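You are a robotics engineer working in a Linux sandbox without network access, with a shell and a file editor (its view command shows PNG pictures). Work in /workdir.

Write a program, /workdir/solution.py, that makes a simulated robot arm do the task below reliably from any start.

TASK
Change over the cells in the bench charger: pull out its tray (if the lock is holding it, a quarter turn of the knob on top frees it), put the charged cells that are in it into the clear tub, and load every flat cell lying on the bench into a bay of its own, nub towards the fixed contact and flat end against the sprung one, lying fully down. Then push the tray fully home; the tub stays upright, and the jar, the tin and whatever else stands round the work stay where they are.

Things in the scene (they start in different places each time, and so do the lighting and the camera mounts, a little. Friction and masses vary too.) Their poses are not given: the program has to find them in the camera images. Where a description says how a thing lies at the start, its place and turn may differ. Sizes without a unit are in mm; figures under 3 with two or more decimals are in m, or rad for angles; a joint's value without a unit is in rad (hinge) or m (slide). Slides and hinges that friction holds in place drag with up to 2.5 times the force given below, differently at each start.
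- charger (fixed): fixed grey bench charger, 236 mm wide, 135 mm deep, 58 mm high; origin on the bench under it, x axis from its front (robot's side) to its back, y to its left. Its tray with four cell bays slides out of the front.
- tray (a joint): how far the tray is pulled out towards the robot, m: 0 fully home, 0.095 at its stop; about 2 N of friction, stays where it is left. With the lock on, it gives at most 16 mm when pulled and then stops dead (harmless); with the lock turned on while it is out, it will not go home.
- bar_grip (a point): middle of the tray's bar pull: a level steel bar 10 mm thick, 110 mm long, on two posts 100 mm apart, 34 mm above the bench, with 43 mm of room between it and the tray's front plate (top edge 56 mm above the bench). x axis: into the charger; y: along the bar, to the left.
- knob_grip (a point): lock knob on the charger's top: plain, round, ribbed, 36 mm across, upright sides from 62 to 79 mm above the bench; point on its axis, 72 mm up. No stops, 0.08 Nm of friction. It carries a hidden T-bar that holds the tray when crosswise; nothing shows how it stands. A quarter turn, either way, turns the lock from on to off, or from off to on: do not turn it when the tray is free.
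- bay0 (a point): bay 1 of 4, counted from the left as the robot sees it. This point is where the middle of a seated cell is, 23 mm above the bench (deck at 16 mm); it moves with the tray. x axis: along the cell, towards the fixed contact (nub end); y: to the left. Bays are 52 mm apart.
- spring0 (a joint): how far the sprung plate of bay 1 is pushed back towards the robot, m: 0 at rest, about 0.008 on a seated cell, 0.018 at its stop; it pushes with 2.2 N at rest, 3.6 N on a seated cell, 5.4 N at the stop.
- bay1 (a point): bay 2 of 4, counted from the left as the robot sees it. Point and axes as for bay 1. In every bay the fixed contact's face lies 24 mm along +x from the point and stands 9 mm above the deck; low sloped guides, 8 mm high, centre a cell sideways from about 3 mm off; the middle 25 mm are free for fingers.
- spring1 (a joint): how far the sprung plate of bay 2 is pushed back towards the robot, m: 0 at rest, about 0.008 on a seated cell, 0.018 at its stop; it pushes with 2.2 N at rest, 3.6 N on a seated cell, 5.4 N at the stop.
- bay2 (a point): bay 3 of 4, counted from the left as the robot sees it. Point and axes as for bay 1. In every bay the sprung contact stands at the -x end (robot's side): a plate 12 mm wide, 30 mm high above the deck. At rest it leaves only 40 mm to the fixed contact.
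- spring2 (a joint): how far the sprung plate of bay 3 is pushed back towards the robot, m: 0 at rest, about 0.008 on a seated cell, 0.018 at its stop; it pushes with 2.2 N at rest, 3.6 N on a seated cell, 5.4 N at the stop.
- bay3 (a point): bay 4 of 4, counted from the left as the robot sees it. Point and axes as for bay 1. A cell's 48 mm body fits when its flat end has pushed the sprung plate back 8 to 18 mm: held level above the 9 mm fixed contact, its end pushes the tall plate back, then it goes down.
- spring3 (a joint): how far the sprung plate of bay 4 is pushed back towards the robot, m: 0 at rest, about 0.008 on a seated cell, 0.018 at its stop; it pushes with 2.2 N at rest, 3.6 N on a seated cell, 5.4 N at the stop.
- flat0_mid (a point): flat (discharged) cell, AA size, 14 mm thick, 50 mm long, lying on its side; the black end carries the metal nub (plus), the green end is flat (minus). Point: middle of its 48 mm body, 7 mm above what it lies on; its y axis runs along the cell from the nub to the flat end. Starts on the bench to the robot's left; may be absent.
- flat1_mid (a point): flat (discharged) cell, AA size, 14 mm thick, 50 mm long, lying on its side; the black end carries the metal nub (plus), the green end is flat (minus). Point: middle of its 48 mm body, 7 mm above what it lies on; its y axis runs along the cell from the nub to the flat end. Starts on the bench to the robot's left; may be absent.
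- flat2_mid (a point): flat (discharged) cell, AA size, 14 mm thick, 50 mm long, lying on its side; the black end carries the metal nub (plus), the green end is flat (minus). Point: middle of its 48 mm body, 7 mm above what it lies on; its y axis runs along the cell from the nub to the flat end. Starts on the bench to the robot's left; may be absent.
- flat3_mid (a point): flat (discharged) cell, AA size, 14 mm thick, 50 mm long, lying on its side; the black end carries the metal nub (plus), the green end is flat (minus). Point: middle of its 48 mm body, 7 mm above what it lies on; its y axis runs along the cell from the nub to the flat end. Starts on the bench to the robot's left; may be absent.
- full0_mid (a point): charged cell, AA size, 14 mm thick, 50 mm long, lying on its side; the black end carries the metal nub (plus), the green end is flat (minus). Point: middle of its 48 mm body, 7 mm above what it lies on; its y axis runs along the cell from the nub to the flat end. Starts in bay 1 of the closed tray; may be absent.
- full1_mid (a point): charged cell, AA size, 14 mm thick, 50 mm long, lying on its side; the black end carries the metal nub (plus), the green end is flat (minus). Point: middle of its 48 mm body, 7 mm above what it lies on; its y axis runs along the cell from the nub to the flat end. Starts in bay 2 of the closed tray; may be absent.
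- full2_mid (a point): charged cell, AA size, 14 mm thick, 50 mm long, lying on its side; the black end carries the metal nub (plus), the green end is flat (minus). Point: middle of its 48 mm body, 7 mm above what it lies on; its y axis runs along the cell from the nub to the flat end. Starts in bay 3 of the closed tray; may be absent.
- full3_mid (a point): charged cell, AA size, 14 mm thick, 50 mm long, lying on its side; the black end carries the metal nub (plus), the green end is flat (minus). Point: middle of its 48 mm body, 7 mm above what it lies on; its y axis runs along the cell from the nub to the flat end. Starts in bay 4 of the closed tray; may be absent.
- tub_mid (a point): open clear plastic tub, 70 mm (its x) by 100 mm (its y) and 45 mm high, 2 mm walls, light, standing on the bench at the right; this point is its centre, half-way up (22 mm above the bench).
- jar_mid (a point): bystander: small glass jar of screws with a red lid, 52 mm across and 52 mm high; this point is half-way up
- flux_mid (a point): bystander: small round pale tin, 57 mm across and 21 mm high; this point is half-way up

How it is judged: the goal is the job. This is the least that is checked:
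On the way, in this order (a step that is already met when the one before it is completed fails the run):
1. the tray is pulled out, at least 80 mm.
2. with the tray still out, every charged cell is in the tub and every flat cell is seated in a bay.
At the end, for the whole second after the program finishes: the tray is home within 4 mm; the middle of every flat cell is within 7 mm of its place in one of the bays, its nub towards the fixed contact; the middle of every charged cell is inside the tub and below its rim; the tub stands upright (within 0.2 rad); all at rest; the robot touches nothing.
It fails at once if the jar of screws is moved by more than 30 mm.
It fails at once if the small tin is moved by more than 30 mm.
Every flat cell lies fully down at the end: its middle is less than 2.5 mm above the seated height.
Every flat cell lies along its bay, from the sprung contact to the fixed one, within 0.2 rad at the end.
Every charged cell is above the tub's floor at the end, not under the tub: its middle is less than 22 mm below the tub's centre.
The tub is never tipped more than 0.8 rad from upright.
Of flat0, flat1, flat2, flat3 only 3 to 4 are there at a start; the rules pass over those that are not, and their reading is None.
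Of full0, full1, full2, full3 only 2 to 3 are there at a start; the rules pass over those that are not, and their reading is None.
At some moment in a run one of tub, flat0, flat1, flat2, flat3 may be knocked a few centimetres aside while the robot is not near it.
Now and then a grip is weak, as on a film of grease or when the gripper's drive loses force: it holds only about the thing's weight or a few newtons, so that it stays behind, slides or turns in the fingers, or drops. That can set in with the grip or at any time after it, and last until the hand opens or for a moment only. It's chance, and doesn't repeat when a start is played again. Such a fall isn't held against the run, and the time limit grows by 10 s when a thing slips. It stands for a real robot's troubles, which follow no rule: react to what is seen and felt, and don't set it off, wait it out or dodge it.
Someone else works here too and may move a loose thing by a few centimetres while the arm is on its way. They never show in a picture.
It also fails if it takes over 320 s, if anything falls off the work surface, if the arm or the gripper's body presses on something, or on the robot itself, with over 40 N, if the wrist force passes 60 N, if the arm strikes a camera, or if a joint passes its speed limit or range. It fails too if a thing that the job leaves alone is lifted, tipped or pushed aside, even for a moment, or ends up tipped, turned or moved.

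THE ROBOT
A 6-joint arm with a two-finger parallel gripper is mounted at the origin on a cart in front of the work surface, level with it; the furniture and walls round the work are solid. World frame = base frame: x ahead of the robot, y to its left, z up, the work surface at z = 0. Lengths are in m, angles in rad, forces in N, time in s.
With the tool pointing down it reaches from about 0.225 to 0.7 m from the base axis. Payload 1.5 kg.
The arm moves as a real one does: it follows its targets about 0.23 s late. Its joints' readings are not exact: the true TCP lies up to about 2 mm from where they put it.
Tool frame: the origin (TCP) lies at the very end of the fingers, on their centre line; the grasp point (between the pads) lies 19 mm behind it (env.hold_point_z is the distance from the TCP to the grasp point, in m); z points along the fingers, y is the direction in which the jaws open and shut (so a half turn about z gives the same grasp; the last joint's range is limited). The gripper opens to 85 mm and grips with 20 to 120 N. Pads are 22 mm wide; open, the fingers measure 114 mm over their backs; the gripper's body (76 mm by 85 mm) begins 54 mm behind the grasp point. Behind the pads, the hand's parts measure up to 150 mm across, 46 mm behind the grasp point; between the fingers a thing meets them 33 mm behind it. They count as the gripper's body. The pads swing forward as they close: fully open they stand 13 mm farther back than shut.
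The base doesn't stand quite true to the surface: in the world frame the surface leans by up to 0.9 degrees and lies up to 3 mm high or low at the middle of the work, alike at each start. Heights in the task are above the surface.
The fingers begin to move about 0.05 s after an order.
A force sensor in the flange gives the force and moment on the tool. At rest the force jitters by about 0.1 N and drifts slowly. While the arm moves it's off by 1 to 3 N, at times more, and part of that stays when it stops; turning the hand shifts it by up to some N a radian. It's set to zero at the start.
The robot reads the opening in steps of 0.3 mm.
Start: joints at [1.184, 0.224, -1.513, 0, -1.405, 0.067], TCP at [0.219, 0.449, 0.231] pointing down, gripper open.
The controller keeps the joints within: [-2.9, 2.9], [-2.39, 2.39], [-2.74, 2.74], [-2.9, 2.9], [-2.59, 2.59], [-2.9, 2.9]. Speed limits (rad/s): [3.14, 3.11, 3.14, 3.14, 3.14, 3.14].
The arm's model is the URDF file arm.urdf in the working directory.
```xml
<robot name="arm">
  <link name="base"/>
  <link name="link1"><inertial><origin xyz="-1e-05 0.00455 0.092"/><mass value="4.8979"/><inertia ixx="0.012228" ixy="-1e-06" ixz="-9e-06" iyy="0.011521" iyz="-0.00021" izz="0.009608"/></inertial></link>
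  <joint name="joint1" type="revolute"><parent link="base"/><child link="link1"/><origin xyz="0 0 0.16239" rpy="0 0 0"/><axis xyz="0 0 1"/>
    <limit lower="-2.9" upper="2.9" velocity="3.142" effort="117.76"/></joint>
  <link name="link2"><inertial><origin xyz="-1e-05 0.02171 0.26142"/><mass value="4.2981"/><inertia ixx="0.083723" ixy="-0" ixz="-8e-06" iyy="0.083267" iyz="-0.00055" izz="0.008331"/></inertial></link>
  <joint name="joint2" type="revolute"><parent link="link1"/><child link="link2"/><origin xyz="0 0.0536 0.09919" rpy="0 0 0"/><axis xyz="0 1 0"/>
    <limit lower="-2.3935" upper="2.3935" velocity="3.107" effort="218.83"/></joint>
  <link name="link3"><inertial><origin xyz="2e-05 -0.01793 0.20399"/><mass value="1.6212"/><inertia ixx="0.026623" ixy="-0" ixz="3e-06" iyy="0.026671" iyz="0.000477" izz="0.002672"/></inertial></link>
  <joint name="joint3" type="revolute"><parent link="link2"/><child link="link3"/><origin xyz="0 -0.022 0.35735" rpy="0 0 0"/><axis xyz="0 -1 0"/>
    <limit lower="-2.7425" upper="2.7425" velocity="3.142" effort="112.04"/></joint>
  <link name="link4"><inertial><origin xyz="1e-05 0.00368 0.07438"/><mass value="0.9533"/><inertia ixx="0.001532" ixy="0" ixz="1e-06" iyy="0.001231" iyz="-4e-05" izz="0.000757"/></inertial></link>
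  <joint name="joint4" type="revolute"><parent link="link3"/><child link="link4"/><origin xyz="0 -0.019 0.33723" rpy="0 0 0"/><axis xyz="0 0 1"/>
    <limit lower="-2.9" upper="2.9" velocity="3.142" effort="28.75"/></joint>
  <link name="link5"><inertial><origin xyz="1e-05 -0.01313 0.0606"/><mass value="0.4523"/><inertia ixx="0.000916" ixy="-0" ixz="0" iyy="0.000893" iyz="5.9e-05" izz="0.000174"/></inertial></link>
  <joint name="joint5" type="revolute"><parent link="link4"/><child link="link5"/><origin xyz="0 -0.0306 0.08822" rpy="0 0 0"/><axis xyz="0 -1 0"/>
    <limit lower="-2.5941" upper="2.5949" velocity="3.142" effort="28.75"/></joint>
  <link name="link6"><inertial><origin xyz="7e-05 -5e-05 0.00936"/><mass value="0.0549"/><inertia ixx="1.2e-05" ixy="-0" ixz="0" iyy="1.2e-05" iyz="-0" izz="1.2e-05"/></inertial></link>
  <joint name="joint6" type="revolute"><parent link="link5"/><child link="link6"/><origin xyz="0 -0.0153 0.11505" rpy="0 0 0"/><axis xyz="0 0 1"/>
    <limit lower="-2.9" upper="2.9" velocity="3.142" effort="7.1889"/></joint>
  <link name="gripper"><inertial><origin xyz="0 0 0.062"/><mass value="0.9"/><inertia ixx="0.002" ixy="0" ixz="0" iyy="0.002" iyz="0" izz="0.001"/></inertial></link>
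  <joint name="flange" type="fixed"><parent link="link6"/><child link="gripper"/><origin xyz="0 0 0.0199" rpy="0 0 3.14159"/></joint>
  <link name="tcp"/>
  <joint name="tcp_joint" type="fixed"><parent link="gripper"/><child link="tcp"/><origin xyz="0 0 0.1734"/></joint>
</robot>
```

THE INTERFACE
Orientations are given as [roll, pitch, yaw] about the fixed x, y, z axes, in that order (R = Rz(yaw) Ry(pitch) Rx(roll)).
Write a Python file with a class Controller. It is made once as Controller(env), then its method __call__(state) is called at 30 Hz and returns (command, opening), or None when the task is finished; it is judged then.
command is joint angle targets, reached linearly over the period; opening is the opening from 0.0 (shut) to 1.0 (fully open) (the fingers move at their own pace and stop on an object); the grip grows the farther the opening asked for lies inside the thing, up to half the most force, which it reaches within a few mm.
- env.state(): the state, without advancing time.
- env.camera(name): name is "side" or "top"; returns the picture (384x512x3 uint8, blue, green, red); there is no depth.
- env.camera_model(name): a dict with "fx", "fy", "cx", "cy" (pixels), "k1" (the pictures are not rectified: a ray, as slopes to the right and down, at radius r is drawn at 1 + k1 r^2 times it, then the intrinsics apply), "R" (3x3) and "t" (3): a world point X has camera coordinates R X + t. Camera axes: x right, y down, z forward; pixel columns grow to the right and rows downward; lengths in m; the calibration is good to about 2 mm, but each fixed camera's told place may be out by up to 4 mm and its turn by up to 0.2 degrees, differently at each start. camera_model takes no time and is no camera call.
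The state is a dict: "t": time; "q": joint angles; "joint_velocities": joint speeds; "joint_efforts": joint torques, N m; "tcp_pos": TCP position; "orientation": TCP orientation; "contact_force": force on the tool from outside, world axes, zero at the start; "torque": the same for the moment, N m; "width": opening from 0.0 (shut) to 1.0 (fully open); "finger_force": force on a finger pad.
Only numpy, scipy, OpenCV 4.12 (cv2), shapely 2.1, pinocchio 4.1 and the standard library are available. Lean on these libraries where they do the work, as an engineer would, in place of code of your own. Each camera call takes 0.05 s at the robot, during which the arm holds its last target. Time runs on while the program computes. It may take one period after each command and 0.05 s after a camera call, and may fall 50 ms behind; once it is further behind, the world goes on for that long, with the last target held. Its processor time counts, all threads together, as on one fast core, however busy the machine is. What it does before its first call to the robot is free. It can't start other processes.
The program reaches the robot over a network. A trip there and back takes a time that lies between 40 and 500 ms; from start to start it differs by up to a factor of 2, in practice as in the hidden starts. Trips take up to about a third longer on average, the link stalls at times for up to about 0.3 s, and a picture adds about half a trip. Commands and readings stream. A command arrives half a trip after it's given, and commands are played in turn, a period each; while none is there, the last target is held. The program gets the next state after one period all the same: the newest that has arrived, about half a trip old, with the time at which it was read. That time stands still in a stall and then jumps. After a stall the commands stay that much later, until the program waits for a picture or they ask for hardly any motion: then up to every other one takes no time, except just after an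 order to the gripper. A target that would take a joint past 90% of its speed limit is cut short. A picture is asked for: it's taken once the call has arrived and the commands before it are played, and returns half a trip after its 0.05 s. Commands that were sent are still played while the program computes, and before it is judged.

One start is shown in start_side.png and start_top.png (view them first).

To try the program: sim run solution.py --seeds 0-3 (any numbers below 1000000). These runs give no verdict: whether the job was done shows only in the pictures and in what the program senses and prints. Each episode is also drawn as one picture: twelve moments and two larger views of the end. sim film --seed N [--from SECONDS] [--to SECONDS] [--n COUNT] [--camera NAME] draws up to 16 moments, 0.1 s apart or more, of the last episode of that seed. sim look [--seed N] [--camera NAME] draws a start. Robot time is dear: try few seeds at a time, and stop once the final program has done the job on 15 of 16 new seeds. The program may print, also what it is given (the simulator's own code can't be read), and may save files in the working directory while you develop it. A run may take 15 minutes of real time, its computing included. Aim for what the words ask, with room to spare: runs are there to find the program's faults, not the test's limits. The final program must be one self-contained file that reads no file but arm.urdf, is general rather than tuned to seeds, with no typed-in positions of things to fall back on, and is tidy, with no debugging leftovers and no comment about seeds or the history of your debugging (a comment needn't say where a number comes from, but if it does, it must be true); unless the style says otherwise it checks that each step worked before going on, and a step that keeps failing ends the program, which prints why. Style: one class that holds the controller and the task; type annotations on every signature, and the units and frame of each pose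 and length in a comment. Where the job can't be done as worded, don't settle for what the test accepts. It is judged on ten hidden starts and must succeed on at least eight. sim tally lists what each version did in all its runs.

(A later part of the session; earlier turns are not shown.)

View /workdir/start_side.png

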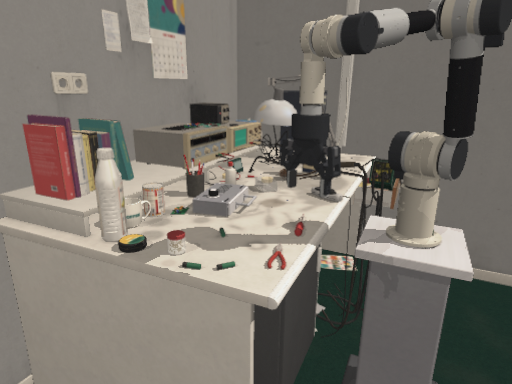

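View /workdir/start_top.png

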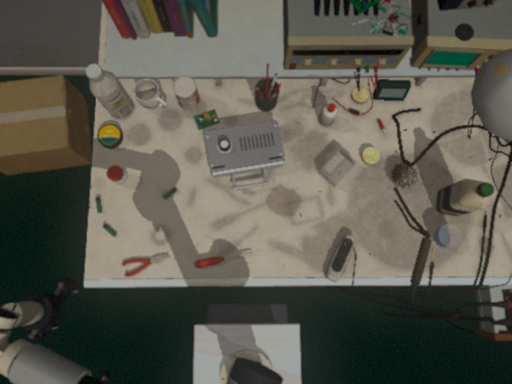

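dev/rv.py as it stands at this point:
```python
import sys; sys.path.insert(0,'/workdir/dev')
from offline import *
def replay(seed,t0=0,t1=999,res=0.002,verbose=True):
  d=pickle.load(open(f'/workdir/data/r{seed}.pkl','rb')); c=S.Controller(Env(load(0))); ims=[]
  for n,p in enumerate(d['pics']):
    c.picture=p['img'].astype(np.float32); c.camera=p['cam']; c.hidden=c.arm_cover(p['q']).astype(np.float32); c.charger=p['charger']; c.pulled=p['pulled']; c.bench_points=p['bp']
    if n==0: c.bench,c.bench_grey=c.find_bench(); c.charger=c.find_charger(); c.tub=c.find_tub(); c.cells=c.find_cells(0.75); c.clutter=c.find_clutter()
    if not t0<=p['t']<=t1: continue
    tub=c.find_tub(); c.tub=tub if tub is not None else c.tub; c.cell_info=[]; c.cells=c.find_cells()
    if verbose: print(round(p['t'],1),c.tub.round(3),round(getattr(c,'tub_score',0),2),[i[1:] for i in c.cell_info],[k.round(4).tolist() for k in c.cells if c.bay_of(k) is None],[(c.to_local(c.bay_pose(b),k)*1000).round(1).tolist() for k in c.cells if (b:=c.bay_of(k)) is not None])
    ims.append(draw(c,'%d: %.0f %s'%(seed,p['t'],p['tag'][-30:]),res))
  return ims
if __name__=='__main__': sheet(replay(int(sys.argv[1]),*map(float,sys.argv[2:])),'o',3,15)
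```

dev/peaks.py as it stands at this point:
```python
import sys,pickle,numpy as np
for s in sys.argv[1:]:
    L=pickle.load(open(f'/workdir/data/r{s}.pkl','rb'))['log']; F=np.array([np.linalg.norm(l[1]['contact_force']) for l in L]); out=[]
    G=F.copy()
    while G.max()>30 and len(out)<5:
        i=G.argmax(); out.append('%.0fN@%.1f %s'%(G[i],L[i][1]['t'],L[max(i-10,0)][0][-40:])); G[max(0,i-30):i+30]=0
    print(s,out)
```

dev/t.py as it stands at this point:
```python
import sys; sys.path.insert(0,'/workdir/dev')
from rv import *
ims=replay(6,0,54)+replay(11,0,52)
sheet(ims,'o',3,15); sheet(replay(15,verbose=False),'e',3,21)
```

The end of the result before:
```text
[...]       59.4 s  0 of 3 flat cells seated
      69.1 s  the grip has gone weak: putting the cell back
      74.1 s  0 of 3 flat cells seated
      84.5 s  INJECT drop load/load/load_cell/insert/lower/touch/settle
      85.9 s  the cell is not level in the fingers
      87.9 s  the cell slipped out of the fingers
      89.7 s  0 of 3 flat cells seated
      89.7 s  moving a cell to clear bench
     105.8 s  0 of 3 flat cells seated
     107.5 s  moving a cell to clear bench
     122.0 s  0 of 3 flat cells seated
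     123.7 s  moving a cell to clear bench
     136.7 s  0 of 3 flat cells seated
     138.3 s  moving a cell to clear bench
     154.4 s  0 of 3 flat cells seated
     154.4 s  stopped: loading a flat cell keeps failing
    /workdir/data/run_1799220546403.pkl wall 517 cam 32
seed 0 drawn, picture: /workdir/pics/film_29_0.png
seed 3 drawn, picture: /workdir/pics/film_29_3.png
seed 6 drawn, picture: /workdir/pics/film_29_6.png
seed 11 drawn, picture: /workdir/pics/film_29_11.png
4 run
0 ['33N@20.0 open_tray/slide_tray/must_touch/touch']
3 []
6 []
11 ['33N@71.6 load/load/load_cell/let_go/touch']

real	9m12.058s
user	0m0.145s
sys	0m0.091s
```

```bash
cd /workdir; wc -l solution.py; grep -n "    def " solution.py | awk '{print $3}' | cut -d'(' -f1 | sort | uniq -d; python3 - <<'E'
import pickle,numpy as np
np.set_printoptions(precision=1,suppress=True,linewidth=220)
for s,a,b in ((6,28.2,29.9),(11,27.3,29),(11,67.5,69.5)):
    L=[l for l in pickle.load(open(f'/workdir/data/r{s}.pkl','rb'))['log'] if a<l[1]['t']<b][::2]
    print(np.array([l[1]['finger_force'] for l in L])); print(np.array([l[1]['width']*85 for l in L])); print(np.array([l[1]['tcp_pos'][2]*1000 for l in L]));print()
E
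cat > dev/t.py <<'E'
import sys; sys.path.insert(0,'/workdir/dev')
from rv import *
ims=replay(11,85,160)+replay(3,33,35)+replay(3,82,100)+replay(6,43,44)
sheet(ims,'o',3,15)
E
python3 dev/t.py
```

View /workdir/pics/o0.png

```text
1116 solution.py
mismatch
[ 0.   0.   0.   0.  49.5 60.1 60.1 60.1 60.1 60.1 60.1 60.1 60.1 48.7 22.2 18.  10.2  0.   0.   0.   0.   0.   0.   0.   0. ]
[25.1 21.9 18.5 15.3 12.9 12.5 12.5 12.5 12.5 12.5 12.5 12.5 12.5 12.9 13.6 13.6 13.6  6.6  5.9  5.9  5.9  5.9  5.9  5.9  5.9]
[16.9 16.8 16.8 16.8 16.9 16.9 16.9 16.9 16.9 16.9 16.9 16.9 16.9 17.2 19.6 23.7 28.6 33.7 37.4 39.4 40.2 40.6 40.9 41.1 41.3]

[ 0.   0.   0.   0.  18.  60.  60.1 59.5 20.9 16.  15.7 15.6 15.6 15.4 15.6 11.6  6.3  0.   0.   0.   0.   0.   0.   0.   0. ]
[26.1 23.  19.5 16.4 13.9 12.5 12.5 12.5 13.6 13.9 13.9 13.9 13.9 13.9 13.9 13.9 13.9  6.6  5.9  5.9  5.9  5.9  5.9  5.9  5.9]
[16.9 16.9 16.9 16.8 16.9 17.  17.  16.9 16.8 16.8 16.8 16.8 16.8 17.2 19.6 23.6 28.2 33.1 36.9 39.1 40.1 40.6 40.9 41.2 41.4]

[ 0.   0.   0.   0.   0.   0.  44.8 59.1 59.1 59.1  6.8  6.8  6.   5.9  5.9  5.9  5.9  5.9  5.9  5.9  5.9  5.9  5.9  5.9  5.9  5.9  5.9  5.9  5.9  5.9]
[32.4 28.9 25.4 23.  18.8 15.7 12.9 12.5 12.5 12.5 14.3 14.3 14.3 14.3 14.3 14.3 14.3 14.3 14.3 14.3 14.3 14.3 14.3 14.3 14.3 14.3 14.3 14.3 14.3 14.3]
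[ 1.8  1.8  1.8  1.8  1.8  1.9  2.1  2.3  2.3  2.3  2.3  2.3  2.3  2.3  2.5  3.9  7.7 12.6 17.5 21.4 23.9 25.2 25.7 26.  26.2 26.3 26.4 26.5 26.5 26.5]

89.7 [ 0.418 -0.228  1.833] 0.71 [(1.25, 1.01, 0.39), (0.98, 0.75, 0.36), (0.89, 0.69, 0.36)] [[0.5907, 0.137, 0.8623], [0.6789, 0.2485, 5.309]] [[-2.2, 0.6]]
105.8 [ 0.418 -0.231  1.745] 0.73 [(0.9, 0.7, 0.39), (0.96, 0.74, 0.34), (0.87, 0.68, 0.36)] [[0.4916, 0.1093, 4.9519], [0.5908, 0.137, 0.857], [0.6789, 0.2486, 5.3113]] []
107.5 [ 0.418 -0.231  1.745] 0.73 [(0.88, 0.69, 0.39), (0.98, 0.75, 0.37), (0.88, 0.69, 0.37)] [[0.4916, 0.1094, 4.9533], [0.5908, 0.1371, 0.8611], [0.6789, 0.2484, 5.3039]] []
122.0 [ 0.418 -0.228  1.833] 0.73 [(0.89, 0.69, 0.38), (0.97, 0.75, 0.35), (0.89, 0.69, 0.36)] [[0.4907, 0.1121, 4.9402], [0.5908, 0.1371, 0.8616], [0.679, 0.2484, 5.302]] []
123.7 [ 0.418 -0.231  1.745] 0.73 [(0.92, 0.69, 0.39), (0.96, 0.75, 0.36), (0.88, 0.68, 0.37)] [[0.4906, 0.1121, 4.9399], [0.5908, 0.1371, 0.8625], [0.6789, 0.2484, 5.3109]] []
136.7 [ 0.418 -0.228  1.833] 0.72 [(0.93, 0.71, 0.38), (0.95, 0.73, 0.35), (0.87, 0.69, 0.36)] [[0.4847, 0.1377, 4.9392], [0.5908, 0.137, 0.8628], [0.6789, 0.2485, 5.3058]] []
138.3 [ 0.418 -0.228  1.833] 0.72 [(0.94, 0.7, 0.41), (0.95, 0.75, 0.36), (0.87, 0.68, 0.37)] [[0.4847, 0.1377, 4.938], [0.5908, 0.137, 0.8617], [0.6789, 0.2485, 5.3045]] []
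154.4 [ 0.418 -0.228  1.745] 0.72 [(0.92, 0.69, 0.38), (0.97, 0.75, 0.36), (0.88, 0.68, 0.36)] [[0.4793, 0.1326, 5.0091], [0.5908, 0.1371, 0.8598], [0.6789, 0.2485, 5.3051]] []
34.0 [ 0.493 -0.369  0.96 ] 0.88 [(1.06, 0.82, 0.34), (0.92, 0.71, 0.35), (0.91, 0.71, 0.34), (0.92, 0.77, 0.34), (0.94, 0.72, 0.36)] [[0.5542, 0.1706, 5.342], [0.5567, 0.4044, 5.5429], [0.5965, 0.316, 0.2328]] [[0.5, 0.3], [5.9, -0.6]]
82.4 [ 0.493 -0.369  0.96 ] 0.82 [(0.92, 0.71, 0.36), (1.1, 0.81, 0.4), (0.95, 0.73, 0.36)] [[0.5541, 0.1706, 5.345], [0.5626, -0.0323, -2.7416], [0.5963, 0.316, 0.2369]] []
98.8 [ 0.493 -0.369  0.96 ] 0.83 [(0.9, 0.66, 0.43), (0.93, 0.72, 0.36), (0.96, 0.72, 0.37)] [[0.4736, 0.1055, 4.9152], [0.5542, 0.1706, 5.3479], [0.5964, 0.316, 0.2409]] []
43.9 [ 0.439 -0.24   0.611] 0.8 [(0.92, 0.76, 0.3), (0.9, 0.74, 0.29), (0.95, 0.74, 0.31), (0.88, 0.73, 0.29), (1.02, 0.89, 0.28), (0.87, 0.72, 0.28)] [[0.3958, 0.3253, 1.7816], [0.4654, 0.402, 5.5081], [0.475, -0.305, 3.069], [0.5335, 0.3422, 6.1104], [0.5934, 0.2323, 6.2448]] [[0.9, 0.6]]
```

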